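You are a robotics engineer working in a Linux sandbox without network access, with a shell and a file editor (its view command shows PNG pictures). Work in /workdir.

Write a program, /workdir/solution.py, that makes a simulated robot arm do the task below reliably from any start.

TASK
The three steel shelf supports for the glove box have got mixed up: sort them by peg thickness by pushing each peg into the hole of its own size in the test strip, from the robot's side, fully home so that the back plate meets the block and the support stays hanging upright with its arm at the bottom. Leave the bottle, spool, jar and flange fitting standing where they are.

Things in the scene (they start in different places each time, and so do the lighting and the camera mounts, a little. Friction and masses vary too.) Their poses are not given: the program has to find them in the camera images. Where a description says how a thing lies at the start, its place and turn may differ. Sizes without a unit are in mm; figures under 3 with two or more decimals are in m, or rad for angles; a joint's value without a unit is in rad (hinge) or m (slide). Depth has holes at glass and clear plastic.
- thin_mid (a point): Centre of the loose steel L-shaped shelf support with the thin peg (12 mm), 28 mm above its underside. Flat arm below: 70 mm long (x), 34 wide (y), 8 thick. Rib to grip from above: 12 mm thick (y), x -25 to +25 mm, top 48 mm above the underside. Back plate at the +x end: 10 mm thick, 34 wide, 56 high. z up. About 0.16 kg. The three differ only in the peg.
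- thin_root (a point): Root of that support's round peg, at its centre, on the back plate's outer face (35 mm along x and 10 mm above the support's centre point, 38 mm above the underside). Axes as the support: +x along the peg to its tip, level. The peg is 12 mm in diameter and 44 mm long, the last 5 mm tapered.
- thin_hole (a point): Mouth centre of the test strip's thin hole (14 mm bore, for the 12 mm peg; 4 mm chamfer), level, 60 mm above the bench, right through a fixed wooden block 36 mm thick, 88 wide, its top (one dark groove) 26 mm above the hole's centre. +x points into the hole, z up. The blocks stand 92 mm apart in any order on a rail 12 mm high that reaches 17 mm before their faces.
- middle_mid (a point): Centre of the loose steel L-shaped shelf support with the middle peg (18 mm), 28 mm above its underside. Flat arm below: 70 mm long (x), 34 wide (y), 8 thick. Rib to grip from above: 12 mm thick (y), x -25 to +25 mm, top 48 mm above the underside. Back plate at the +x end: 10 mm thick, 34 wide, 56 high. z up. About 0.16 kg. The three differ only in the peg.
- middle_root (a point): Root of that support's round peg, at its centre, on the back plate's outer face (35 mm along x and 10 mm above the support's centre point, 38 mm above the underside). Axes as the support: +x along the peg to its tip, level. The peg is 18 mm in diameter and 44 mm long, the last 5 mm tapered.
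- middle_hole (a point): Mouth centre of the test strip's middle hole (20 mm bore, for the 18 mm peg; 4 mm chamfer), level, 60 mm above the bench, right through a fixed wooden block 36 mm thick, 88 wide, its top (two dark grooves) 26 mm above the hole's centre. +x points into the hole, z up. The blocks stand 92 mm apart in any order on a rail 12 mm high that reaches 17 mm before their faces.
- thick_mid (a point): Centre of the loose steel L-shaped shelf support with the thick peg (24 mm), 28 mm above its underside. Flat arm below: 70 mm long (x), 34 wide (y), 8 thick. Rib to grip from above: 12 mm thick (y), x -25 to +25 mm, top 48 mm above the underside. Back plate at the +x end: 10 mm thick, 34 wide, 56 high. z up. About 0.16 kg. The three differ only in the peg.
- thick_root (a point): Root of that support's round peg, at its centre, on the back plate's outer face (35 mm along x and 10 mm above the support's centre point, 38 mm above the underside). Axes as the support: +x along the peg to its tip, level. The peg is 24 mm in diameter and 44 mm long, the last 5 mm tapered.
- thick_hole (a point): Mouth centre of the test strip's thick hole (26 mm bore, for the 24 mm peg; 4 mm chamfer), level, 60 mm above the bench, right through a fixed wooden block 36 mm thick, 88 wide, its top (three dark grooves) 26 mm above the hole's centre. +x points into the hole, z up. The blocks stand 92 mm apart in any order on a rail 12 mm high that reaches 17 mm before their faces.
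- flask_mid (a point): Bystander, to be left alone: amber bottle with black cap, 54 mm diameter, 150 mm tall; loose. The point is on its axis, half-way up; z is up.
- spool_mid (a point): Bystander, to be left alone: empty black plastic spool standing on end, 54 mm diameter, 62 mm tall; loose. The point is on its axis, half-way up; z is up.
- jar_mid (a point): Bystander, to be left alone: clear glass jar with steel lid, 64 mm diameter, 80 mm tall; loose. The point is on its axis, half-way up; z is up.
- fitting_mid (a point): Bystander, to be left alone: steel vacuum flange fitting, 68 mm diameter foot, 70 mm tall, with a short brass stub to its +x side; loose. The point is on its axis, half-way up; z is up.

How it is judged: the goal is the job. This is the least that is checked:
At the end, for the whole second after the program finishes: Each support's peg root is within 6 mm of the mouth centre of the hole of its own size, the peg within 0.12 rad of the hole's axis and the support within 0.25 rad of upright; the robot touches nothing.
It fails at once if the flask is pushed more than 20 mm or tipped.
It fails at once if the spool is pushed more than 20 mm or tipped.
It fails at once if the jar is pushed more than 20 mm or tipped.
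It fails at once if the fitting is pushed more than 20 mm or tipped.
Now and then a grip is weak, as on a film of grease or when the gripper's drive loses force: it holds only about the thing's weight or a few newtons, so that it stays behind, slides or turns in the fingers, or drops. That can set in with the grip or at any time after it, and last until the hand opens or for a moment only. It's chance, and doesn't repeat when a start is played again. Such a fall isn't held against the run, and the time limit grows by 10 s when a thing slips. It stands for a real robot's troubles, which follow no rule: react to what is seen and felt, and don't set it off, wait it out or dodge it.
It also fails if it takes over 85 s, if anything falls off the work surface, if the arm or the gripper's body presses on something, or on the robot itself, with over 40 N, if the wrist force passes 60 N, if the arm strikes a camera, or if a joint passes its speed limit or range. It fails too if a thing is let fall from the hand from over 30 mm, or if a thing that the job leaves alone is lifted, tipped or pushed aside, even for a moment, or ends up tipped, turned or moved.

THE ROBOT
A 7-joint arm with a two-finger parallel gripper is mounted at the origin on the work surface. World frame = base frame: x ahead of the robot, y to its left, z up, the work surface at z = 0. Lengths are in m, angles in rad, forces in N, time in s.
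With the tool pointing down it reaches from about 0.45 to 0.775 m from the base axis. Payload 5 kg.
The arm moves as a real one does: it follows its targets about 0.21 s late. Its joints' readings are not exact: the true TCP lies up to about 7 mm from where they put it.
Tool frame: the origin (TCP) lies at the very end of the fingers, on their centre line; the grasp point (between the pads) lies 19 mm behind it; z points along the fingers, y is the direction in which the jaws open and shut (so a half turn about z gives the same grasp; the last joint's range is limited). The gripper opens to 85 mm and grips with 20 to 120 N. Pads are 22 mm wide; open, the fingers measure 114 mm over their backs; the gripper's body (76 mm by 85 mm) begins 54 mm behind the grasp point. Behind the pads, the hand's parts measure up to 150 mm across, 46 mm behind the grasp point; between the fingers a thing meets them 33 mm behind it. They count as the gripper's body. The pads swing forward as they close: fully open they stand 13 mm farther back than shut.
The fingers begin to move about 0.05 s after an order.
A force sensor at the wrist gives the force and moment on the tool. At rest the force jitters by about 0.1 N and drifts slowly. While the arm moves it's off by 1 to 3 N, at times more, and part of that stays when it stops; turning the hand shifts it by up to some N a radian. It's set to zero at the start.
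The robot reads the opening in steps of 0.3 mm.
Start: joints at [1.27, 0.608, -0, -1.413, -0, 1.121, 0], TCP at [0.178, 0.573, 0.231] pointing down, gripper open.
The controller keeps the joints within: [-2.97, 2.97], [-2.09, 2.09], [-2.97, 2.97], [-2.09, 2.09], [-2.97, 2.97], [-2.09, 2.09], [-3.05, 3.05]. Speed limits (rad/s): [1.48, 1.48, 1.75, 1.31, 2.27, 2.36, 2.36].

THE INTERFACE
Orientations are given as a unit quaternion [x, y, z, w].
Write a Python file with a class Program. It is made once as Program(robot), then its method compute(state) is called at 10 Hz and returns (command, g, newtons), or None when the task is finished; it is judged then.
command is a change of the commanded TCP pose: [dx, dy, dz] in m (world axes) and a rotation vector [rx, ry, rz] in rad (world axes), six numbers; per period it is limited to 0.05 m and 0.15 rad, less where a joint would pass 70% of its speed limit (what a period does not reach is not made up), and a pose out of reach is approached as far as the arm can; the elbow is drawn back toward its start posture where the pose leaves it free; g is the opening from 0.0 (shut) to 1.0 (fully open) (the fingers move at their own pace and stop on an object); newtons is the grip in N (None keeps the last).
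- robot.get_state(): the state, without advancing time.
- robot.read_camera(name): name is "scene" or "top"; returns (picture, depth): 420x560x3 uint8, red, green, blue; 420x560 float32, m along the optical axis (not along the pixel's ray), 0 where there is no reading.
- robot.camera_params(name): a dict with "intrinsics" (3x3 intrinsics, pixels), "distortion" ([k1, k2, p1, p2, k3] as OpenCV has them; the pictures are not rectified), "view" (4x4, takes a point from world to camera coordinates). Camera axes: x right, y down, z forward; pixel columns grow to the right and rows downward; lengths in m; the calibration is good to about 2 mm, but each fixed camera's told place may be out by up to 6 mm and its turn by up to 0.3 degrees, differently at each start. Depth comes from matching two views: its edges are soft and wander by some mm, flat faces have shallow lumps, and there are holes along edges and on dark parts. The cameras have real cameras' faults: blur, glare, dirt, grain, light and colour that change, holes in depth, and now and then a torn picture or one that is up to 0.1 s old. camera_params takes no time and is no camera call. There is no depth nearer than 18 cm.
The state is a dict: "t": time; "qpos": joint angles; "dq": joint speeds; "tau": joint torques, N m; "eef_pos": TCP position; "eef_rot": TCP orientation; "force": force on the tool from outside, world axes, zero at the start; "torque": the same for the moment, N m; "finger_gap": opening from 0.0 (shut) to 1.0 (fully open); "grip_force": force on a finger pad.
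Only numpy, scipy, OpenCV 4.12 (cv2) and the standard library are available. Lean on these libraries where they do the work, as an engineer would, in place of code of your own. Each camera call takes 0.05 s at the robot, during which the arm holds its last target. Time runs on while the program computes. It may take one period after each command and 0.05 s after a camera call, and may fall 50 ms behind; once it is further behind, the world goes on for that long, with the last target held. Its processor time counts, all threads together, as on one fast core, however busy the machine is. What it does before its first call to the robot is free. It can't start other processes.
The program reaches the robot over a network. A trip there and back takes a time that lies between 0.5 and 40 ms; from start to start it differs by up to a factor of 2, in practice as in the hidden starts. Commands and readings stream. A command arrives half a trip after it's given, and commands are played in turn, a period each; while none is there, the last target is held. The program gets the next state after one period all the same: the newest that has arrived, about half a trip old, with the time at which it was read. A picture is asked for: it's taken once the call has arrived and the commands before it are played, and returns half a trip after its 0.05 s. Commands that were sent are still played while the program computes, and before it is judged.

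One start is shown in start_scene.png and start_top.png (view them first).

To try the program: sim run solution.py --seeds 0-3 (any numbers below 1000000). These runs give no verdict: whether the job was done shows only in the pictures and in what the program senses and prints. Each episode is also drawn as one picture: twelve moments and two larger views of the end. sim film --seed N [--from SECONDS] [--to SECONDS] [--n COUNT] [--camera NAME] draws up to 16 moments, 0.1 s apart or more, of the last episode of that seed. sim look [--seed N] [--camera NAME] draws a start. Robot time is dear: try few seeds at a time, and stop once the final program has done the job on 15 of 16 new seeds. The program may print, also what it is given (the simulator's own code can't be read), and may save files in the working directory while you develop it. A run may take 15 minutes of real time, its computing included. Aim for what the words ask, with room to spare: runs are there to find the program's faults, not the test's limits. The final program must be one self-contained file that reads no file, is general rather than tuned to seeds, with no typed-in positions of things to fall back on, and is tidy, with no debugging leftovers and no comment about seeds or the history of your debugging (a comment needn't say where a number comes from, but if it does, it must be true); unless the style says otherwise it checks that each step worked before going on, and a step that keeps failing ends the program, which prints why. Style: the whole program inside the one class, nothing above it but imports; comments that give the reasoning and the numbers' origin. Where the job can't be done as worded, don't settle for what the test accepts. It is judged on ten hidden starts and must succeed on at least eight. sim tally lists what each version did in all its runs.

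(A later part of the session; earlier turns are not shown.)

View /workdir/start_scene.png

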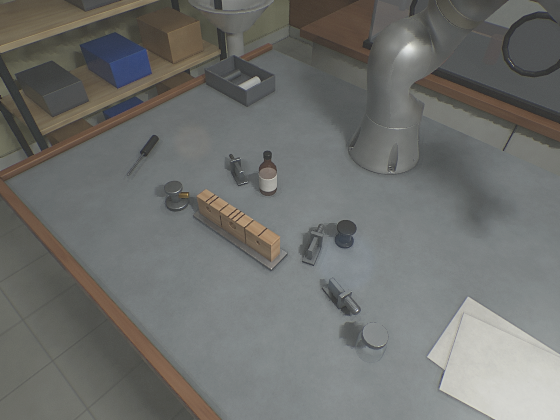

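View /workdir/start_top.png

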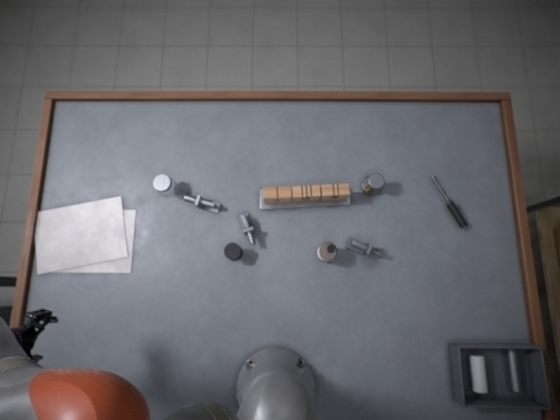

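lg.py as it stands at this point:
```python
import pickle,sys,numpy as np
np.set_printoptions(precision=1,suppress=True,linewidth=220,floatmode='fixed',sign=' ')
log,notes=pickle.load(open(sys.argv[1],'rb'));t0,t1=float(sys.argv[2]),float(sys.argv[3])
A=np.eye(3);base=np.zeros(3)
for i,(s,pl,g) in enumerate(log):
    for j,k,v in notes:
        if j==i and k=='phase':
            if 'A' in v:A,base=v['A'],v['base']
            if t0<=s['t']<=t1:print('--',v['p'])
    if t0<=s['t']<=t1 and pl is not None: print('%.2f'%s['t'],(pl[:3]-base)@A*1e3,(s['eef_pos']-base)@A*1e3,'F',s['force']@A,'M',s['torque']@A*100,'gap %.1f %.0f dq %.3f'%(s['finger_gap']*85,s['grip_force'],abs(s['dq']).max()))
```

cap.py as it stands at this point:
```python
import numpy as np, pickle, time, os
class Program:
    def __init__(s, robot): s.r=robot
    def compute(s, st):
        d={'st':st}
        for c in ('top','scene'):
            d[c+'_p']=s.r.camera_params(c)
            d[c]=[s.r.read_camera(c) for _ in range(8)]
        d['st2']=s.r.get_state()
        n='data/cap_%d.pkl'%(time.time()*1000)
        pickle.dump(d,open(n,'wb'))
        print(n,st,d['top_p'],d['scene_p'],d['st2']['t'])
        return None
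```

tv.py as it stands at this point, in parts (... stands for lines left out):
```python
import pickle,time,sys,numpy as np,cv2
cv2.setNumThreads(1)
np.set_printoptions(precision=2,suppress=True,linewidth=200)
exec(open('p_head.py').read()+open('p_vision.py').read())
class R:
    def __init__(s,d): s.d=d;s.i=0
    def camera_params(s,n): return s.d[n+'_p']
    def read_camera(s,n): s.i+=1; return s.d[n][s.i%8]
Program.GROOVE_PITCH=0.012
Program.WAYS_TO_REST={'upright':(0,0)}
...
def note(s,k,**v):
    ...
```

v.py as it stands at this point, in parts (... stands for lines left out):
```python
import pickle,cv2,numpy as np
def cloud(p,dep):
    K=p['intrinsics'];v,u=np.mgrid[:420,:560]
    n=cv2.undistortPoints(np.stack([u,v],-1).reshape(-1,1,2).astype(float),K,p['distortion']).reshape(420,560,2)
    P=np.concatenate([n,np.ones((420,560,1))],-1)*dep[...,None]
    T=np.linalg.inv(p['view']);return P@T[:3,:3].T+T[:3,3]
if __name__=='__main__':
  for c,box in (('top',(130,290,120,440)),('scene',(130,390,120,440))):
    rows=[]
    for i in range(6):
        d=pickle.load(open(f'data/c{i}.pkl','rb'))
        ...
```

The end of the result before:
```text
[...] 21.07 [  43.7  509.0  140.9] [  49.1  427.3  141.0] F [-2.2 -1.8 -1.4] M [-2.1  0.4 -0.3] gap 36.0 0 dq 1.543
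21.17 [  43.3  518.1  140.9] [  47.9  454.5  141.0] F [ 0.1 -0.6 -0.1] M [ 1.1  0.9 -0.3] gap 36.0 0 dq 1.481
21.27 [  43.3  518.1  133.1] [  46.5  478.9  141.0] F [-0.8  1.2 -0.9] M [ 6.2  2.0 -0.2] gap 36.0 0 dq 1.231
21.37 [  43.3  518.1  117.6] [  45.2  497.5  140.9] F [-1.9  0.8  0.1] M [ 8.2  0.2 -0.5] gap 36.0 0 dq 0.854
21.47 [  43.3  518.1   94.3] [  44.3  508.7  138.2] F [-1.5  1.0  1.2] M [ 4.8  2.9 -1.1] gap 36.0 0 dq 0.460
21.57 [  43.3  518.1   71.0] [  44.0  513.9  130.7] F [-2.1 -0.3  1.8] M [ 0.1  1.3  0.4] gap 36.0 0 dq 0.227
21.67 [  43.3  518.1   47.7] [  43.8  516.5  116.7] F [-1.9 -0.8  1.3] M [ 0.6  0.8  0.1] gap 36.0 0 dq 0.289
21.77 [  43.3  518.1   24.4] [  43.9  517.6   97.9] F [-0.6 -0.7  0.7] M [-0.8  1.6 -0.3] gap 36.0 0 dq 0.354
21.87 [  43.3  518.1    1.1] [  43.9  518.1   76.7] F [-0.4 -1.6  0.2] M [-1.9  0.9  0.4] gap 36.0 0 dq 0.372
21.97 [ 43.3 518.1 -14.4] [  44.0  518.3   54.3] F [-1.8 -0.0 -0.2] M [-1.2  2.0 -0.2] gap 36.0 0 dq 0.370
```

```bash
cd /workdir; python3 lg.py data/run_1799218671194_6245.pkl 22.5 55 | awk 'NR%3==0 || /--/' | cut -c1-130
cat > ih.py <<'E'
import pickle,sys,numpy as np,cv2
exec(open('p_head.py').read()+open('p_vision.py').read()+open('p_motion.py').read())
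P=Program();rows=[]
for fn in sys.argv[1:]:
  log,notes=pickle.load(open(fn,'rb'))
  for j,k,v in notes:
    if k=='inhand':
        c=v['cam'];u,w=P.project(c,v['pre'][:3,3]).astype(int);win=np.s_[w-60:w+30,u-45:u+45]
        im=cv2.resize(np.median(c.pictures,0).astype(np.uint8)[win][...,::-1],None,fx=6,fy=6,interpolation=cv2.INTER_CUBIC)
        im=np.clip(im*1.5,0,255).astype(np.uint8);im2=im.copy()
        hs=P.hand_spheres(.012);hc=P.to_world(P.hand_pose(v['place']),hs[:,:3])
        for x,r in zip(hc,hs[:,3]):
            q=(P.project(c,x)-[u-45,w-60]+.5)*6;cv2.circle(im2,tuple(q.astype(int).tolist()),int(r*403/P.to_local(c.T,x)[2]*6),(0,255,0))
        h=cv2.applyColorMap(np.clip((c.cloud[win][...,2]+.01)/.2*255,0,255).astype(np.uint8),cv2.COLORMAP_TURBO);h[~c.valid[win]]=0
        rows.append(np.hstack([im,im2,cv2.resize(h,None,fx=6,fy=6,interpolation=0)]))
cv2.imwrite('t.png',np.vstack(rows))
E
python3 ih.py data/run_1799218671194_6245.pkl
```

View /workdir/t.png

```text
22.77 [ 43.3 518.1 -22.1] [ 43.3 518.1 -21.9] F [-1.3 -1.1 -0.4] M [-2.2  0.8  0.5] gap 36.0 0 dq 0.052
23.07 [ 43.3 518.1 -22.1] [ 43.3 518.1 -22.1] F [-1.3 -1.1 -0.3] M [-2.0  1.4 -0.2] gap 36.0 0 dq 0.048
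-- close
23.27 [ 43.3 518.1 -22.1] [ 43.3 518.1 -22.1] F [-1.3 -1.0 -0.3] M [-1.6  1.1 -0.6] gap 34.7 0 dq 0.042
23.57 [ 43.3 518.1 -22.1] [ 43.5 518.2 -21.9] F [-1.3 -0.9  4.5] M [-6.1 -3.3  0.4] gap 10.7 98 dq 0.040
23.87 [ 43.3 518.1 -22.1] [ 43.5 518.2 -21.9] F [-1.2 -0.9  4.4] M [-6.2 -4.5 -0.3] gap 10.7 98 dq 0.033
-- carry
24.07 [ 43.3 518.1  -7.5] [ 43.4 518.2 -21.8] F [-1.0 -0.8 -2.0] M [-0.1 -1.9  0.0] gap 10.7 97 dq 0.029
24.37 [ 37.1 487.9  -0.1] [ 43.2 518.0  -9.0] F [-1.0 -0.5 -1.6] M [ 5.7 -0.7 -0.6] gap 10.7 97 dq 0.115
24.67 [ 23.4 409.9  -0.1] [ 37.6 486.8  -1.1] F [-0.4 -0.7 -1.4] M [ 7.7 -0.7 -0.3] gap 10.7 97 dq 0.576
24.97 [ 19.2 357.6  -0.1] [ 26.5 418.3  -0.4] F [-1.9 -0.1 -1.3] M [-2.7  0.0  0.2] gap 10.7 97 dq 0.957
25.27 [ 15.1 305.4  -0.1] [ 20.4 362.7  -0.4] F [-0.4 -1.5 -2.3] M [-0.7  0.5 -0.1] gap 10.7 97 dq 1.190
25.57 [ 11.0 253.1  -0.1] [ 16.0 310.3  -0.4] F [-0.7 -0.7 -0.3] M [ 0.5  0.6  0.5] gap 10.7 97 dq 1.234
25.87 [  6.8 200.9  -0.1] [ 11.8 258.1  -0.4] F [-1.0 -2.1 -1.8] M [-0.1  0.6 -0.7] gap 10.7 97 dq 1.268
26.17 [  2.7 148.6  -0.1] [  7.6 206.0  -0.3] F [ 1.1 -1.3 -1.2] M [-0.8  2.3 -0.3] gap 10.7 97 dq 1.301
26.47 [ -1.0 102.2  -0.1] [  3.5 153.9  -0.3] F [ 0.8 -1.2 -2.4] M [-2.0  1.1 -0.7] gap 10.7 97 dq 1.329
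26.77 [-1.5 96.4 -0.1] [ -0.2 109.3  -0.2] F [ 0.6 -2.3 -2.4] M [-10.8   2.0  -0.8] gap 10.7 97 dq 0.769
27.07 [-1.5 96.4 -0.1] [-1.4 97.5 -0.2] F [ 0.3 -1.5 -2.2] M [-4.1  1.0 -1.6] gap 10.7 97 dq 0.177
27.37 [-1.5 96.4 -0.1] [-1.5 96.5 -0.2] F [ 0.2 -1.3 -2.0] M [-3.3  2.2 -0.4] gap 10.7 97 dq 0.110
-- insert
28.20 [14.0 -0.0  0.0] [-0.8  3.9 -0.0] F [-0.2 -1.6 -2.3] M [-2.5  4.3 -1.2] gap 10.7 97 dq 0.088
28.50 [14.0 -0.0  0.0] [10.8  0.8 -0.0] F [ 0.5 -0.8 -2.1] M [-3.2 -0.7 -0.7] gap 10.7 97 dq 0.084
28.80 [14.0 -0.0  0.0] [13.7  0.1 -0.1] F [ 0.2 -0.9 -1.8] M [-3.2  1.1  0.0] gap 10.7 97 dq 0.088
29.10 [14.0 -0.0  0.0] [13.9  0.0 -0.0] F [ 0.3 -0.9 -2.1] M [-2.4  1.4 -0.8] gap 10.7 97 dq 0.080
29.40 [ 15.8   0.0   0.0] [14.0  0.0 -0.1] F [ 0.1 -0.8 -1.9] M [-2.3  1.5 -0.7] gap 10.7 97 dq 0.074
29.70 [18.5  0.0 -0.0] [15.6 -0.0 -0.0] F [ 0.4 -0.9 -1.9] M [-2.1  1.2 -0.2] gap 10.7 97 dq 0.066
30.00 [21.2 -0.0  0.0] [18.1  0.0 -0.0] F [ 0.2 -1.1 -1.6] M [-2.8  1.3 -0.0] gap 10.7 97 dq 0.070
30.30 [23.8 -0.0  0.0] [20.8 -0.0 -0.0] F [-0.0 -1.4 -1.9] M [-2.0  1.5 -0.8] gap 10.7 97 dq 0.062
30.60 [26.5 -0.1  0.0] [23.5 -0.0  0.0] F [-0.1 -1.4 -1.9] M [-2.5  2.6 -0.4] gap 10.7 97 dq 0.057
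30.90 [29.1 -0.1  0.1] [26.1 -0.1 -0.0] F [ 0.0 -1.1 -1.8] M [-3.2  1.1  0.2] gap 10.7 97 dq 0.048
31.20 [31.8 -0.1  0.1] [28.8 -0.1  0.0] F [ 0.1 -0.9 -1.6] M [-2.3  1.9 -0.7] gap 10.7 97 dq 0.046
31.50 [34.4 -0.1  0.1] [31.5 -0.1  0.0] F [ 0.1 -0.8 -1.9] M [-2.8  1.7 -0.8] gap 10.7 97 dq 0.045
31.80 [37.1 -0.1  0.1] [34.1 -0.1  0.0] F [-0.1 -1.3 -1.9] M [-3.3  1.5 -1.7] gap 10.7 97 dq 0.038
32.10 [39.7 -0.2  0.1] [36.8 -0.1  0.1] F [ 0.0 -1.2 -2.1] M [-2.5  1.6 -0.2] gap 10.7 97 dq 0.034
32.40 [42.4 -0.2  0.1] [39.4 -0.2  0.1] F [-0.4 -1.3 -2.1] M [-2.8  2.5 -1.4] gap 10.7 97 dq 0.030
32.70 [45.0 -0.2  0.1] [42.0 -0.2  0.0] F [ 0.1 -1.3 -1.8] M [-3.1  2.7 -0.4] gap 10.7 97 dq 0.028
33.00 [47.6 -0.3  0.1] [44.6 -0.2  0.0] F [ 0.0 -1.2 -1.8] M [-2.7  1.0 -1.6] gap 10.7 97 dq 0.027
33.30 [50.2 -0.3  0.1] [47.3 -0.3  0.1] F [ 0.2 -0.9 -1.7] M [-2.4  1.5 -0.9] gap 10.7 97 dq 0.028
33.60 [52.9 -0.3  0.1] [49.9 -0.3  0.1] F [ 0.1 -1.3 -2.1] M [-3.1  1.1 -0.2] gap 10.7 97 dq 0.028
33.90 [55.5 -0.3  0.1] [52.6 -0.3  0.1] F [-0.1 -0.9 -2.1] M [-3.2  2.5 -0.8] gap 10.7 97 dq 0.026
34.20 [58.2 -0.3  0.1] [55.2 -0.3  0.1] F [ 0.4 -1.2 -1.9] M [-2.9  2.5 -1.7] gap 10.7 97 dq 0.027
34.50 [60.9 -0.4  0.1] [57.9 -0.3  0.1] F [ 0.2 -0.8 -2.1] M [-1.7  1.9 -0.0] gap 10.7 97 dq 0.029
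34.80 [63.6 -0.4  0.1] [60.6 -0.4  0.1] F [ 0.2 -0.9 -2.1] M [-1.6  1.2 -0.1] gap 10.7 97 dq 0.029
35.10 [65.7 -0.4  0.2] [62.8 -0.3 -0.0] F [-7.8 -1.1 -0.6] M [ -1.6 136.1  -8.5] gap 10.7 97 dq 0.030
35.40 [65.4 -0.4  0.2] [63.0 -0.3 -0.4] F [-23.8  -1.1   2.4] M [ -3.3 412.3 -15.2] gap 10.7 98 dq 0.014
-- open
35.90 [65.4 -0.4  0.2] [65.3 -0.4  0.2] F [ 0.3 -1.0 -0.3] M [-1.8 -0.4 -1.1] gap 26.6 0 dq 0.008
36.20 [65.4 -0.4  0.2] [65.4 -0.4  0.2] F [ 0.1 -1.0 -0.5] M [-2.5  0.2 -1.1] gap 36.0 0 dq 0.007
36.50 [65.4 -0.4 50.2] [65.3 -0.4  3.1] F [-0.3 -1.8 -1.4] M [-3.1 -0.0 -1.2] gap 36.0 0 dq 0.094
36.80 [ 65.4  -0.4 100.2] [65.9 -0.5 46.1] F [-0.3 -0.4 -0.2] M [-1.5 -0.6  0.3] gap 36.0 0 dq 0.391
-- go0
37.00 [ 65.4  -0.4 120.6] [66.0 -0.5 82.3] F [-0.3 -1.9  0.6] M [-2.2 -0.2 -1.0] gap 36.0 0 dq 0.262
37.30 [ 65.6  -8.8 141.0] [ 65.7  -0.4 117.4] F [ 0.7 -0.2  0.5] M [-2.2 -0.4 -0.4] gap 36.0 0 dq 0.241
37.60 [ 67.4 -76.5 141.0] [ 65.9 -11.5 138.3] F [-0.3 -0.5  0.2] M [ 5.5  1.3 -1.2] gap 36.0 0 dq 0.281
37.90 [  69.5 -152.6  141.0] [ 68.1 -70.1 140.7] F [ 1.5 -1.2 -0.5] M [-1.5 -0.1 -0.7] gap 36.0 0 dq 0.606
38.20 [  71.6 -228.7  141.0] [  70.3 -144.7  140.8] F [ 0.6 -1.3  0.8] M [-3.1  0.0 -2.0] gap 36.0 0 dq 0.695
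38.50 [  73.6 -304.8  141.0] [  72.4 -220.8  141.0] F [-0.5 -1.7  1.1] M [-2.8  1.0  0.1] gap 36.0 0 dq 0.772
38.80 [  74.3 -330.2  133.2] [  74.3 -294.2  141.1] F [-1.9 -3.3  0.0] M [-10.0   0.3  -0.7] gap 36.0 0 dq 0.680
39.10 [  74.3 -330.2   71.1] [  74.5 -326.4  130.9] F [-0.5 -2.1  2.4] M [-6.1  1.1 -0.1] gap 36.0 0 dq 0.164
39.40 [  74.3 -330.2    1.3] [  74.8 -330.3   76.8] F [-1.2 -1.8  0.5] M [-4.1  1.4 -1.0] gap 36.0 0 dq 0.362
39.70 [  74.3 -330.2  -22.0] [  74.7 -330.5   11.0] F [-1.9 -1.9 -1.3] M [-4.0  0.8 -0.8] gap 36.0 0 dq 0.279
40.00 [  74.3 -330.2  -22.0] [  74.3 -330.2  -18.5] F [-1.3 -1.7 -0.4] M [-3.8  1.5 -0.9] gap 36.0 0 dq 0.073
40.30 [  74.3 -330.2  -22.0] [  74.3 -330.2  -21.8] F [-1.1 -1.4 -0.4] M [-2.6  1.6 -0.3] gap 36.0 0 dq 0.067
40.60 [  74.3 -330.2  -22.0] [  74.3 -330.2  -22.0] F [-1.2 -1.7 -0.4] M [-3.2  1.2  0.4] gap 36.0 0 dq 0.056
-- close
40.80 [  74.3 -330.2  -22.0] [  74.3 -330.2  -22.0] F [-1.1 -1.7 -0.4] M [-3.5  1.1 -1.7] gap 34.7 0 dq 0.051
41.10 [  74.3 -330.2  -22.0] [  74.5 -330.3  -21.8] F [-1.1 -1.9  3.5] M [-1.3 -8.7 -0.1] gap 10.7 99 dq 0.048
41.40 [  74.3 -330.2  -22.0] [  74.5 -330.2  -21.8] F [-1.0 -1.9  3.3] M [-2.2 -9.0  0.8] gap 10.7 99 dq 0.040
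-- carry
41.60 [  74.3 -330.2    3.7] [  74.4 -330.2  -21.7] F [-0.8 -1.7 -2.9] M [-0.3  0.3 -1.1] gap 10.7 98 dq 0.040
41.90 [  74.3 -330.2   72.4] [  74.3 -330.1    4.5] F [-1.6 -2.0 -3.0] M [-1.1  2.5 -0.5] gap 10.7 98 dq 0.278
42.20 [  68.8 -299.7   81.0] [  74.8 -330.2   62.4] F [-0.9 -2.3 -1.3] M [-6.7  0.7 -0.8] gap 10.7 98 dq 0.203
42.50 [  52.4 -208.3   81.0] [  69.1 -298.9   79.2] F [-1.1 -4.5 -1.8] M [-11.2   0.0  -1.0] gap 10.7 98 dq 0.580
42.80 [  35.9 -116.9   81.0] [  55.3 -216.9   80.8] F [ 1.2 -3.0 -2.5] M [-1.8  1.3 -1.0] gap 10.7 98 dq 0.634
43.10 [ 19.4 -25.5  81.0] [  39.3 -125.8   80.9] F [-0.3 -1.3 -3.1] M [-1.6  3.1 -1.4] gap 10.7 98 dq 0.481
43.40 [  3.0  65.9  81.0] [ 22.8 -34.3  80.9] F [-2.1 -2.7 -2.3] M [-2.8  3.4 -1.7] gap 10.7 98 dq 0.415
43.70 [-2.5 96.4 74.2] [  6.7  53.5  80.9] F [-1.2 -1.0 -1.9] M [ 8.9  3.6  0.4] gap 10.7 98 dq 0.350
44.00 [-2.5 96.4 20.2] [-1.2 91.8 72.0] F [-0.4 -1.2 -0.8] M [ 2.6  4.5 -0.2] gap 10.7 98 dq 0.211
44.30 [-2.5 96.4 -0.0] [-2.1 96.1 27.5] F [ 0.2 -1.1 -3.1] M [-3.2  2.2 -1.2] gap 10.7 98 dq 0.313
44.60 [-2.5 96.4 -0.0] [-2.6 96.4  3.0] F [ 0.1 -1.0 -2.8] M [-2.6  1.8 -0.6] gap 10.7 98 dq 0.069
44.90 [-2.5 96.4 -0.0] [-2.6 96.4  0.2] F [ 0.1 -1.0 -2.4] M [-2.0  3.4 -0.9] gap 10.7 98 dq 0.061
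45.20 [-2.5 96.4 -0.0] [-2.6 96.3 -0.0] F [ 0.0 -1.1 -2.4] M [-2.7  2.6 -1.5] gap 10.7 98 dq 0.054
-- insert
45.73 [ 10.5   1.9   0.9] [ 3.4  5.7  2.7] F [-0.3 -1.1 -2.4] M [-0.8  5.8 -1.3] gap 10.7 98 dq 0.011
46.03 [14.0 -0.0  0.0] [ 9.7  2.3  1.1] F [ 0.0 -1.5 -2.4] M [-3.7  1.2 -2.0] gap 10.7 98 dq 0.080
46.33 [14.0 -0.0  0.0] [ 13.5   0.2   0.0] F [ 0.0 -1.1 -2.4] M [-2.8  3.2 -0.2] gap 10.7 98 dq 0.041
46.63 [14.0 -0.0  0.0] [13.9  0.0 -0.0] F [ 0.1 -1.3 -2.4] M [-1.9  2.3 -0.5] gap 10.7 98 dq 0.044
46.93 [ 14.9   0.0   0.0] [13.9 -0.0 -0.1] F [ 0.2 -1.3 -2.3] M [-3.1  2.7 -0.5] gap 10.7 98 dq 0.043
47.23 [17.6  0.0 -0.0] [14.8 -0.0 -0.0] F [ 0.0 -1.3 -2.3] M [-1.3  3.5 -1.0] gap 10.7 98 dq 0.034
47.53 [20.2  0.0 -0.0] [17.3 -0.0 -0.1] F [-0.0 -1.2 -2.7] M [-2.7  3.1 -0.5] gap 10.7 98 dq 0.033
47.83 [22.9  0.0 -0.0] [19.9 -0.0 -0.1] F [ 0.1 -1.2 -2.1] M [-2.0  2.7 -1.1] gap 10.7 98 dq 0.029
48.13 [25.6  0.0 -0.1] [22.5  0.0 -0.1] F [-0.3 -1.0 -2.4] M [-1.5  3.2 -1.6] gap 10.7 98 dq 0.031
48.43 [ 27.9   0.2   0.2] [25.0  0.2 -0.1] F [-0.5  2.5  2.4] M [ 57.8 -13.0  21.2] gap 10.7 99 dq 0.031
48.73 [ 30.3   0.6   0.6] [ 27.7   0.5   0.2] F [-1.4  2.1  2.4] M [ 53.1 -10.5  20.5] gap 10.7 99 dq 0.025
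49.03 [ 32.8   0.8   0.9] [ 30.1   0.6   0.6] F [-0.2  0.3 -0.5] M [24.0 -3.8  7.9] gap 10.7 98 dq 0.026
49.33 [ 35.5   0.8   1.0] [ 32.5   0.8   0.8] F [ 0.0 -1.0 -1.4] M [ 5.0  0.7  1.3] gap 10.7 98 dq 0.027
49.63 [ 38.2   0.8   1.1] [ 35.1   0.8   0.9] F [ 0.2 -1.1 -2.2] M [-0.6  1.6 -0.3] gap 10.7 98 dq 0.031
49.93 [ 40.9   0.8   1.1] [ 37.8   0.8   1.0] F [ 0.2 -1.4 -2.4] M [-1.8  2.0 -0.5] gap 10.7 98 dq 0.030
50.23 [ 43.5   0.8   1.1] [ 40.5   0.8   1.0] F [-0.1 -1.1 -2.3] M [-3.1  2.3 -1.3] gap 10.7 98 dq 0.025
50.53 [ 46.2   0.8   1.0] [ 43.2   0.8   1.0] F [ 0.0 -1.2 -2.4] M [-2.0  1.8 -0.7] gap 10.7 98 dq 0.030
50.83 [ 48.8   0.9   1.0] [ 45.8   0.8   1.0] F [ 0.0 -1.1 -2.2] M [-1.4  2.1 -1.1] gap 10.7 98 dq 0.030
51.13 [ 51.5   0.9   1.1] [ 48.5   0.9   1.0] F [ 0.0 -1.1 -1.7] M [-1.9  2.2 -0.8] gap 10.7 98 dq 0.029
51.43 [ 54.2   0.9   1.1] [ 51.2   0.9   1.0] F [ 0.3 -0.8 -2.3] M [-1.7  2.9 -0.5] gap 10.7 98 dq 0.031
51.73 [ 56.8   0.9   1.0] [ 53.8   0.9   1.0] F [-0.2 -1.0 -2.4] M [-2.4  2.2 -1.7] gap 10.7 98 dq 0.032
52.03 [ 59.5   1.0   1.0] [ 56.5   0.9   1.0] F [-0.1 -0.9 -2.4] M [-0.9  2.5 -0.1] gap 10.7 98 dq 0.026
52.33 [ 62.2   1.0   1.0] [ 59.2   1.0   1.0] F [-0.1 -0.7 -2.4] M [ 0.4  1.7 -0.4] gap 10.7 98 dq 0.030
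52.63 [ 64.8   1.1   1.1] [ 61.8   1.0   1.0] F [-0.2 -0.9 -2.0] M [-2.0  2.3 -0.8] gap 10.7 98 dq 0.030
52.93 [ 66.6   1.1   1.3] [ 63.8   1.0   0.9] F [-11.6  -1.3   4.2] M [ -2.3 201.3  -0.2] gap 10.7 99 dq 0.035
53.23 [ 66.6   1.1   1.3] [ 64.0   1.0   0.8] F [-30.2  -1.5  16.4] M [ -6.1 525.3  -0.5] gap 10.7 101 dq 0.009
-- open
53.43 [ 66.6   1.1   1.3] [ 64.0   1.0   0.8] F [-31.8  -1.5  16.9] M [ -5.5 552.3  -0.0] gap 10.7 101 dq 0.007
53.73 [ 66.6   1.1   1.3] [ 66.6   1.1   1.3] F [-0.1 -1.2 -0.1] M [-2.3  0.1 -1.0] gap 36.0 0 dq 0.006
54.03 [ 66.6   1.1   9.6] [ 66.6   1.1   1.3] F [-0.0 -1.2 -0.1] M [-2.0 -0.1 -0.8] gap 36.0 0 dq 0.006
54.33 [ 66.6   1.1  76.3] [ 66.5   1.1  12.2] F [ 0.7  0.1 -2.1] M [-1.8 -0.7 -0.3] gap 36.0 0 dq 0.208
54.63 [  66.6    1.1  101.3] [ 67.3   1.1  67.2] F [-0.2 -0.8  0.1] M [-1.4 -0.3 -0.3] gap 36.0 0 dq 0.355
```

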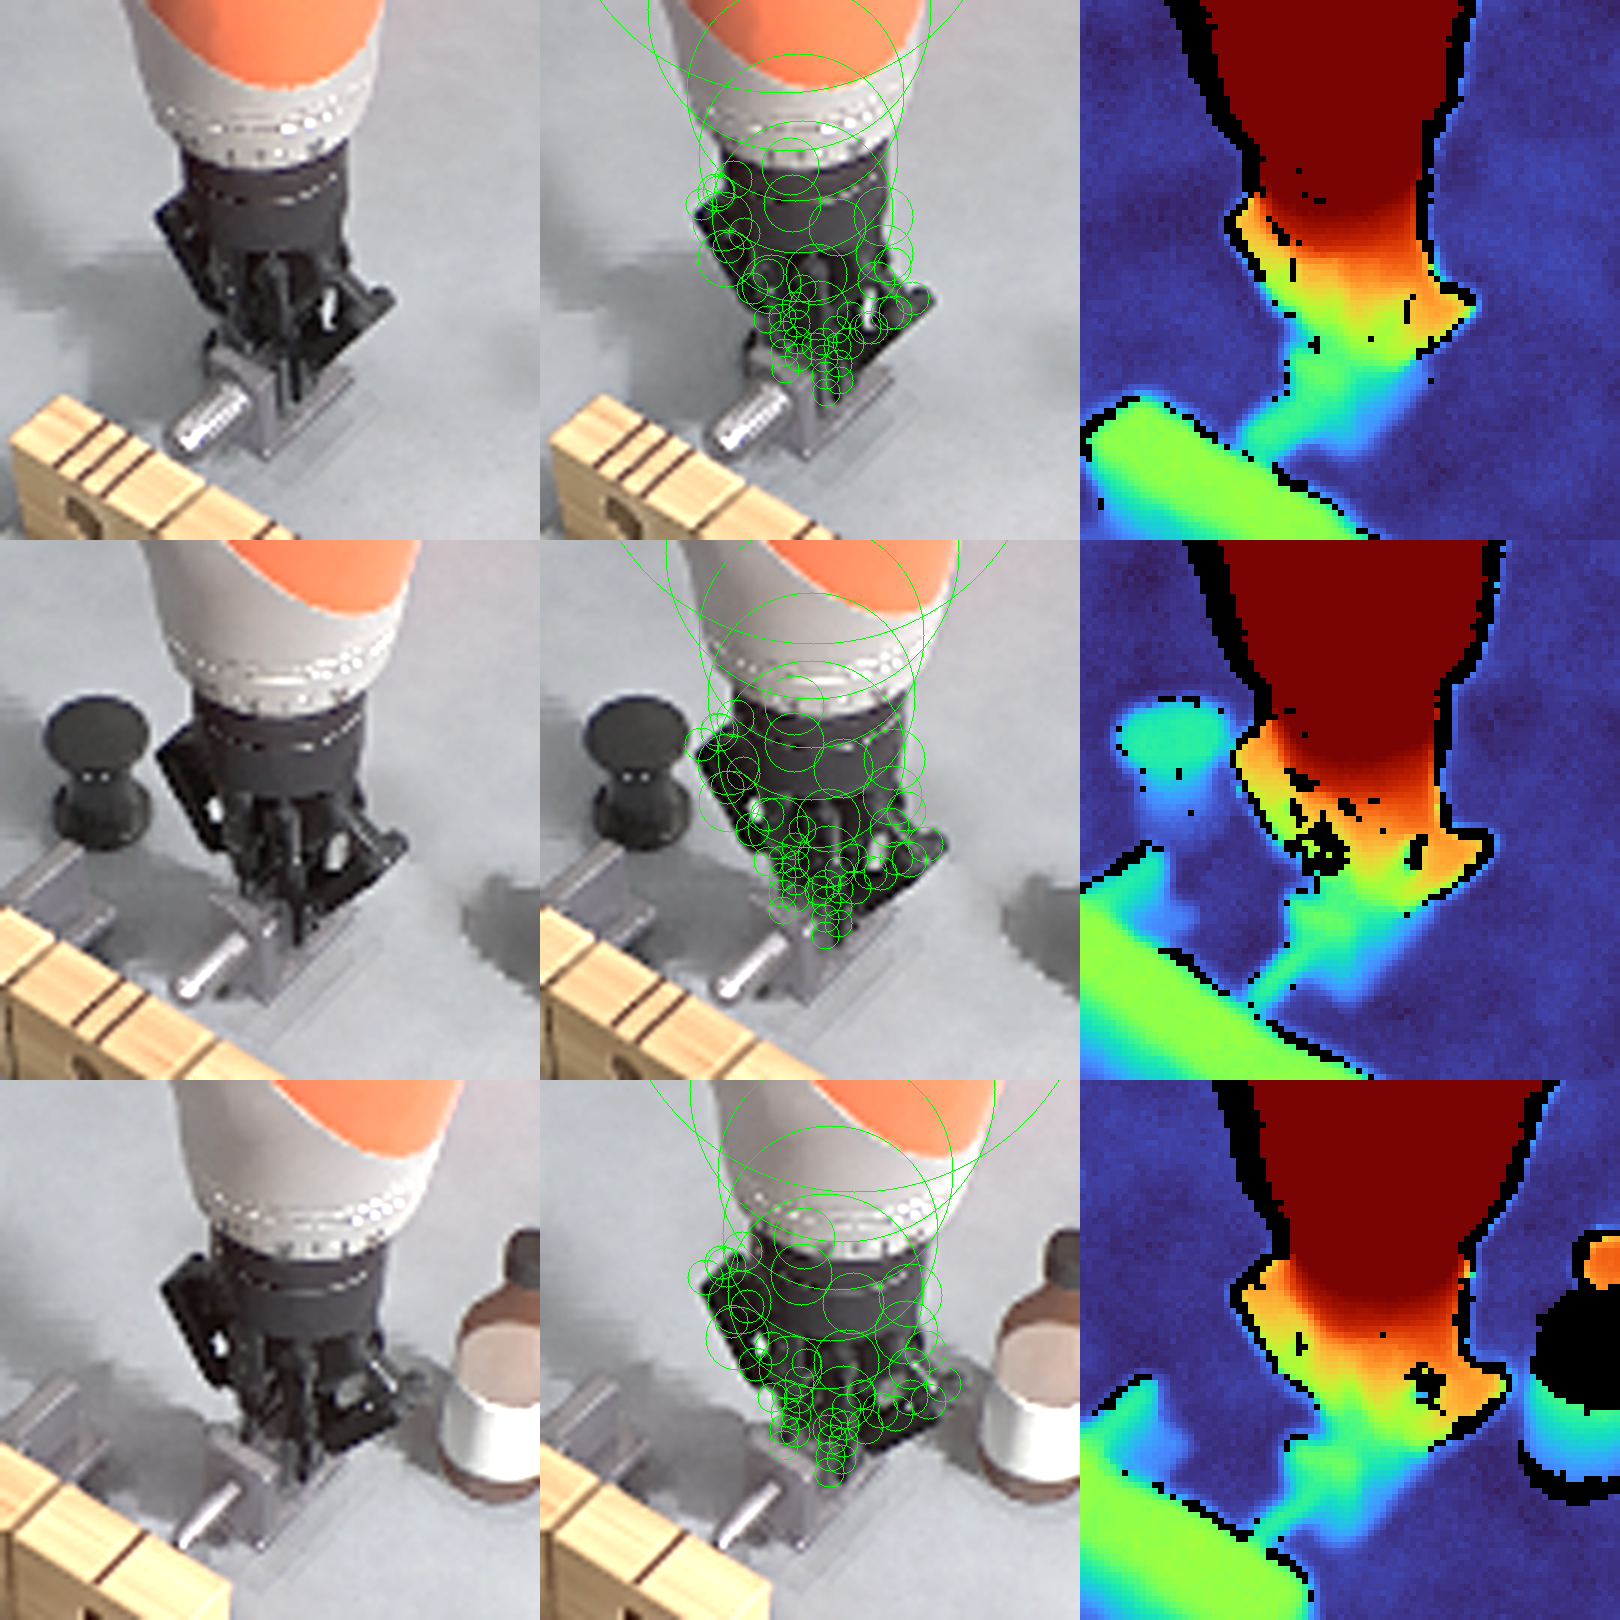

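```bash
cd /workdir; sed -i 's/range(8)/range(4)/; s/print(n.*/print(n)/; s/data\/cap_%d.pkl.%(time.time()\*1000)/data\/cap_%d_%d.pkl'"'"'%(time.time()*1000,os.getpid())/' cap.py; sim run cap.py --seeds 6-35 > o.txt; python3 - <<'E'
import re,os
for s,f in re.findall(r'seed (\d+): ran.*?(data/cap_\S+)',open('o.txt').read(),re.S): os.rename(f,f'data/c{s}.pkl')
E
cat > tv2.py <<'E'
import pickle,time,sys,numpy as np,cv2
np.set_printoptions(precision=0,suppress=True,linewidth=200)
exec(open('p_head.py').read()+open('p_vision.py').read())
class R:
    def __init__(s,d): s.d=d;s.i=0
    def camera_params(s,n): return s.d[n+'_p']
    def read_camera(s,n): s.i+=1; return s.d[n][s.i%4]
N=[]
Program.note=lambda s,k,**v:N.append((k,v))
out=[]
for i in range(36):
    N.clear()
    p=Program();p.robot=R(pickle.load(open(f'data/c{i}.pkl','rb')));p.hung=[]
    p.templates=p.make_templates()
    p.cameras=[p.make_camera(n) for n in('top','scene')];p.top=p.cameras[0]
    for c in p.cameras:p.capture(c,4);p.level(c)
    p.find_strip();p.find_bystanders();f=p.find_supports([0,1,2],['upright'])
    B={v['name']:np.array([v['x'],v['y'],0]) for k,v in N if k=='bystander'}
    g=np.sort([v['grooves'] for k,v in N if k=='strip'][0])
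    print(i,'g%.2f'%(g[-2]/g[-1]),'b%.2f'%min(v['score'] for k,v in N if k=='bystander'),'r',['%.1f'%(f[s].radius*1e3) for s in range(3)],'c%.2f'%max(min(r.cost for r in v['results'])/max(r.cost for r in v['results']) for k,v in N if k=='refined'),'bottle',p.to_local(p.strip,B['bottle'])[:2]*1e3,'spool',p.to_local(p.strip,B['spool'])[:2]*1e3,'near',min((p.to_local(f[s].T,B['bottle'])[:2]*1e3 for s in f),key=np.linalg.norm),'rmin %.3f'%min(np.hypot(*f[s].T[:2,3]) for s in f))
    out.append(dict(strip=p.strip,holes=p.holes,cylinders=p.cylinders,loose=f))
pickle.dump(out,open('data/layouts.pkl','wb'))
E
OPENBLAS_NUM_THREADS=1 python3 tv2.py
cat > hp.py <<'E'
import pickle,sys,numpy as np,cv2
from scipy.optimize import least_squares
exec(open('p_head.py').read()+open('p_vision.py').read()+open('p_motion.py').read())
np.set_printoptions(precision=1,suppress=True,linewidth=200)
P=Program();log,notes=pickle.load(open('data/run_1799218671194_6245.pkl','rb'))
for j,k,v in notes:
    if k=='inhand':
        c=v['cam'];q=(c.cloud[ndimage.binary_erosion(c.valid,iterations=2)]-v['place'][:3])*1e3;print(v['p']*1e3)
        for b in range(110,250,15):
            a=q[(abs(q[:,2]-b)<7.5)&(np.hypot(q[:,0],q[:,1])<75)]
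            r=least_squares(lambda p:np.hypot(a[:,0]-p[0],a[:,1]-p[1])-p[2],[0,0,40],loss='soft_l1');print(b,len(a),r.x,'%.1f'%r.fun.std())
E
python3 hp.py
```

```text
0 g0.74 b0.74 r ['5.7', '8.4', '12.0'] c0.47 bottle [-182. -286.] spool [-247.  -33.] near [  19. -138.] rmin 0.528
1 g0.75 b0.73 r ['6.5', '9.0', '11.9'] c0.54 bottle [-224.   84.] spool [-186. -230.] near [-99. -23.] rmin 0.494
2 g0.75 b0.74 r ['5.7', '8.1', '12.8'] c0.50 bottle [-275.  206.] spool [-230. -120.] near [-15. 149.] rmin 0.421
3 g0.75 b0.79 r ['6.8', '8.3', '12.1'] c0.48 bottle [-191.  158.] spool [-130. -137.] near [ 16. 218.] rmin 0.433
4 g0.74 b0.72 r ['5.4', '8.5', '11.7'] c0.37 bottle [-136. -167.] spool [-213.   74.] near [-66. 112.] rmin 0.475
5 g0.74 b0.74 r ['6.3', '8.4', '12.2'] c0.55 bottle [-198. -302.] spool [-124.  -69.] near [ 53. 104.] rmin 0.481
6 g0.76 b0.67 r ['5.4', '8.2', '11.5'] c0.47 bottle [-195. -196.] spool [-279.   28.] near [-98.  -4.] rmin 0.435
7 g0.75 b0.77 r ['5.9', '8.9', '11.0'] c0.44 bottle [-250.   99.] spool [-151. -205.] near [ -54. -122.] rmin 0.467
8 g0.75 b0.74 r ['6.2', '7.9', '11.4'] c0.56 bottle [-183.  165.] spool [-204. -127.] near [-121.    1.] rmin 0.465
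9 g0.73 b0.77 r ['6.2', '9.2', '11.8'] c0.54 bottle [-195.  -31.] spool [-181.  255.] near [ 33. -75.] rmin 0.457
10 g0.75 b0.68 r ['5.3', '9.1', '11.3'] c0.57 bottle [-225.   82.] spool [-208. -192.] near [219.  14.] rmin 0.450
11 g0.75 b0.73 r ['5.6', '8.3', '11.1'] c0.43 bottle [-132.   53.] spool [ -61. -262.] near [-200.   28.] rmin 0.431
12 g0.75 b0.68 r ['6.8', '9.2', '11.5'] c0.39 bottle [-237.   56.] spool [-241. -219.] near [-33. 114.] rmin 0.452
13 g0.73 b0.74 r ['6.1', '9.1', '11.0'] c0.46 bottle [-261. -179.] spool [-220.   67.] near [156.  63.] rmin 0.497
14 g0.76 b0.73 r ['5.0', '8.3', '12.2'] c0.62 bottle [-186.   85.] spool [-299.  -90.] near [-174. -112.] rmin 0.471
15 g0.73 b0.81 r ['5.6', '8.5', '11.9'] c0.40 bottle [-298.  101.] spool [-247. -184.] near [-117.   -2.] rmin 0.538
16 g0.73 b0.74 r ['5.7', '8.6', '10.6'] c0.45 bottle [-157.  -31.] spool [-211.  191.] near [-66. 102.] rmin 0.485
17 g0.73 b0.71 r ['5.6', '8.3', '12.8'] c0.42 bottle [-295.  207.] spool [-311.   66.] near [-24.  87.] rmin 0.459
18 g0.76 b0.72 r ['5.9', '8.7', '10.8'] c0.61 bottle [-182. -302.] spool [-257.  -62.] near [-173. -118.] rmin 0.495
19 g0.73 b0.75 r ['6.8', '8.6', '11.4'] c0.39 bottle [-206. -231.] spool [-285.   26.] near [-41. 128.] rmin 0.422
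20 g0.75 b0.65 r ['5.4', '8.2', '11.6'] c0.45 bottle [-238. -122.] spool [-267.  145.] near [   2. -132.] rmin 0.441
21 g0.75 b0.75 r ['6.1', '8.3', '11.0'] c0.46 bottle [-175. -252.] spool [-210.   25.] near [ -71. -140.] rmin 0.511
22 g0.74 b0.75 r ['6.1', '8.5', '11.5'] c0.58 bottle [-234.  243.] spool [-254.   -7.] near [-198.   36.] rmin 0.487
23 g0.75 b0.75 r ['6.9', '8.1', '11.2'] c0.40 bottle [-180.   99.] spool [-214. -154.] near [-177.   -2.] rmin 0.455
24 g0.74 b0.75 r ['5.9', '8.3', '12.6'] c0.58 bottle [-203. -133.] spool [-180.  101.] near [175.  87.] rmin 0.511
25 g0.75 b0.58 r ['5.6', '8.8', '11.7'] c0.54 bottle [-265. -103.] spool [-270.  185.] near [  17. -158.] rmin 0.422
26 g0.73 b0.73 r ['5.5', '8.2', '11.8'] c0.49 bottle [-146.   -5.] spool [-181.  213.] near [-172. -170.] rmin 0.450
27 g0.75 b0.71 r ['5.9', '8.3', '11.4'] c0.53 bottle [-353.  -72.] spool [-234.  114.] near [ -18. -210.] rmin 0.488
28 g0.75 b0.71 r ['4.7', '8.7', '11.0'] c0.43 bottle [-281.  123.] spool [-168. -116.] near [53. 76.] rmin 0.465
29 g0.74 b0.68 r ['5.9', '7.8', '11.9'] c0.49 bottle [-118.   17.] spool [-111. -270.] near [112. 138.] rmin 0.461
30 g0.72 b0.77 r ['5.8', '8.3', '11.8'] c0.53 bottle [-320.  157.] spool [-259. -163.] near [131. 165.] rmin 0.560
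31 g0.75 b0.68 r ['6.2', '8.7', '10.8'] c0.79 bottle [-251.  -83.] spool [-278.  176.] near [119.  54.] rmin 0.443
32 g0.75 b0.77 r ['5.4', '9.2', '11.9'] c0.47 bottle [-280.   23.] spool [-253. -251.] near [ 130. -156.] rmin 0.527
33 g0.76 b0.73 r ['5.9', '8.7', '11.4'] c0.43 bottle [-207. -302.] spool [-175.  -28.] near [-125.  -55.] rmin 0.557
34 g0.74 b0.78 r ['4.9', '8.5', '11.1'] c0.51 bottle [-260. -170.] spool [-225.  101.] near [-69. 128.] rmin 0.430
35 g0.72 b0.75 r ['6.0', '9.0', '12.8'] c0.43 bottle [-221.  -49.] spool [-172.  163.] near [-10.  76.] rmin 0.449
[-1.5  4.4 -0.1  6.3]
110 50 [-835.1 -546.2 1024.4] 2.1
125 35 [-10.8  -6.3  49.5] 1.6
140 81 [ 3.2  2.1 37.1] 0.9
155 72 [ 4.3  3.5 35.2] 0.9
170 68 [-1.6  0.8 40.9] 1.1
185 56 [ 6.5  7.6 37.7] 1.8
200 101 [ 4.2  5.1 45.5] 1.2
215 129 [ 4.   3.8 48.3] 1.3
230 130 [ 2.6  1.8 52.6] 1.6
245 136 [-0.3 -0.3 59.2] 1.6
[-2.5  4.4 -0.  54.7]
110 36 [-42.4  -0.5  64.7] 1.8
125 29 [-3.   5.3 37. ] 1.1
140 78 [ 4.6  7.3 32.4] 1.0
155 87 [ 3.1  4.3 35. ] 0.9
170 78 [-2.7 -0.9 41.5] 1.0
185 57 [-7.9 -1.8 50.9] 2.3
200 91 [-6.6 -2.4 56.4] 1.5
215 130 [-2.8  1.3 54.5] 0.8
230 148 [-0.8  3.1 54. ] 0.9
245 146 [-2.1  1.8 58. ] 1.1
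[  3.4   5.7   2.8 -16.7]
110 56 [-41.7  -3.3  62.9] 2.6
125 50 [-5.7  2.8 37.3] 1.8
140 94 [-0.   4.3 35.5] 1.0
155 95 [ 0.5  4.2 36. ] 0.7
170 76 [ 0.3  2.8 38.6] 1.2
185 54 [ 1.5  2.3 44. ] 2.0
200 86 [-1.8  2.  52.5] 1.5
215 139 [ 0.2  3.8 52.9] 1.0
230 159 [-0.7  4.3 55.2] 0.9
245 161 [-2.4  3.5 58.4] 1.0
```

```bash
cd /workdir; cat > ov.py <<'E'
import pickle,numpy as np,cv2
exec(open('p_head.py').read()+open('p_vision.py').read())
class R:
    def __init__(s,d): s.d=d;s.i=0
    def camera_params(s,n): return s.d[n+'_p']
    def read_camera(s,n): s.i+=1; return s.d[n][s.i%4]
Program.note=lambda s,k,**v:None
rows=[]
for i in (1,29,31,0):
    p=Program();p.robot=R(pickle.load(open(f'data/c{i}.pkl','rb')));p.hung=[]
    p.cameras=[p.make_camera(n) for n in('top','scene')];p.top,c=p.cameras
    for k in p.cameras:p.capture(k,4);p.level(k)
    p.find_strip();p.find_bystanders();row=[]
    for xy in dict.fromkeys(cy[:2] for cy in p.cylinders):
        u,w=p.project(c,np.array([*xy,.06])).astype(int);im=np.median(c.pictures,0).astype(np.uint8)
        im=cv2.resize(im[w-28:w+28,u-28:u+28,::-1],None,fx=8,fy=8,interpolation=cv2.INTER_CUBIC)
        a=np.linspace(0,6.3,30)
        for x,y,r,t in p.cylinders:
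            if (x,y)==xy:
                for z in ([t] if r!=.027 or t<.1 else [0,t]):
                    for q in (p.project(c,np.c_[x+r*np.cos(a),y+r*np.sin(a),a*0+z])-[u-28,w-28]+.5)*8: cv2.circle(im,tuple(q.astype(int).tolist()),1,(0,255,0))
        row.append(im)
    rows.append(np.hstack(row))
    if i==31: cv2.imwrite('t2.png',cv2.resize(np.hstack([p.top.pictures[0][100:400,120:440],c.pictures[0][100:400,120:440]])[...,::-1],None,fx=2.5,fy=2.5))
cv2.imwrite('t.png',np.vstack(rows))
E
python3 ov.py
```

View /workdir/t.png

View /workdir/t2.png

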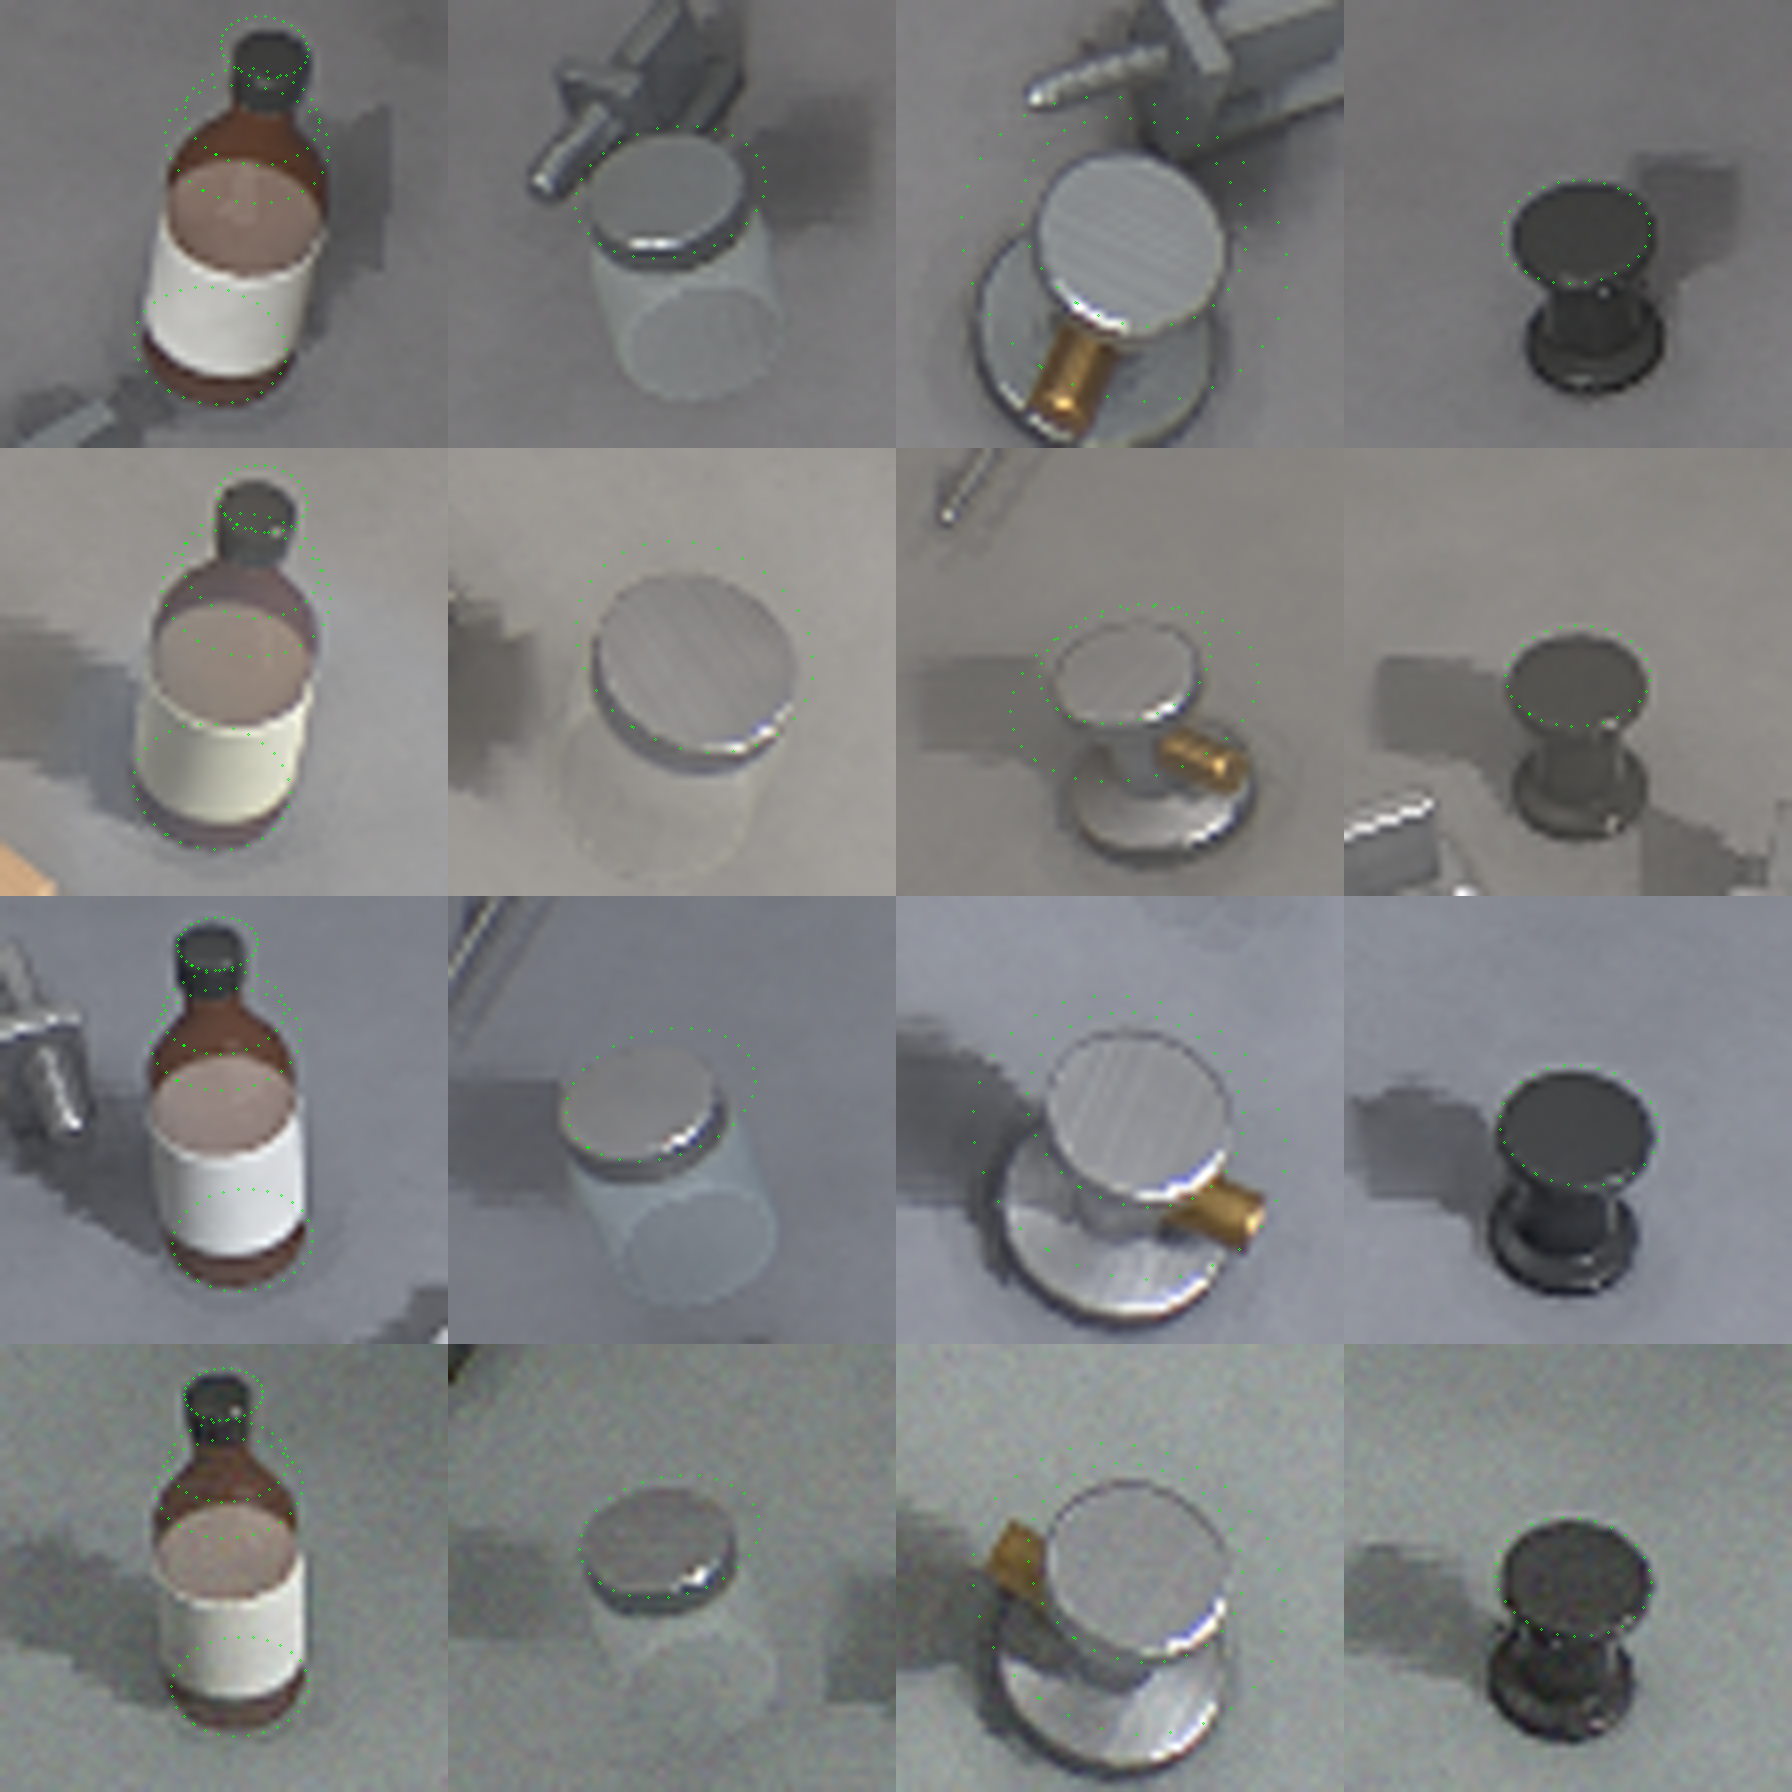

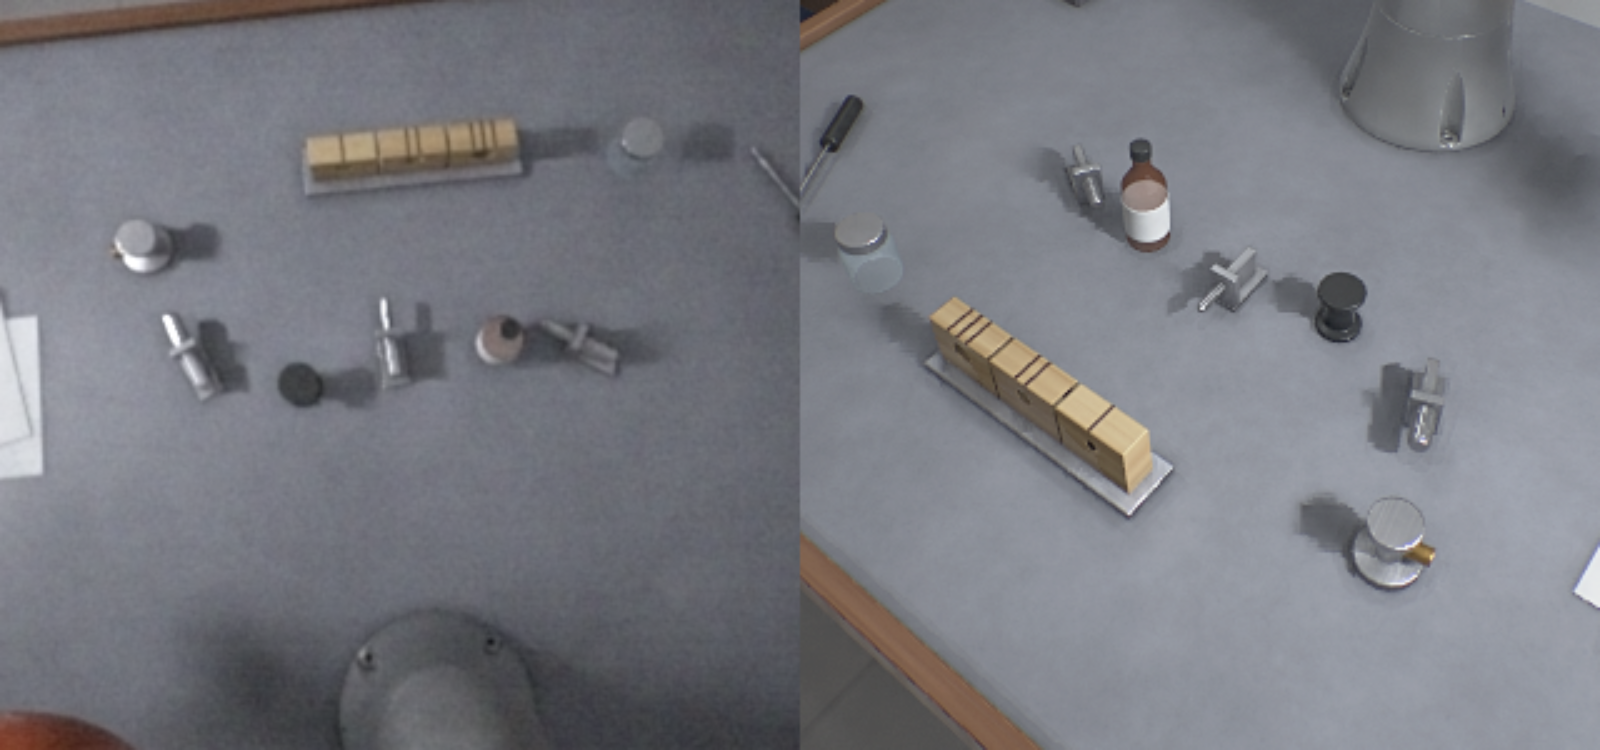

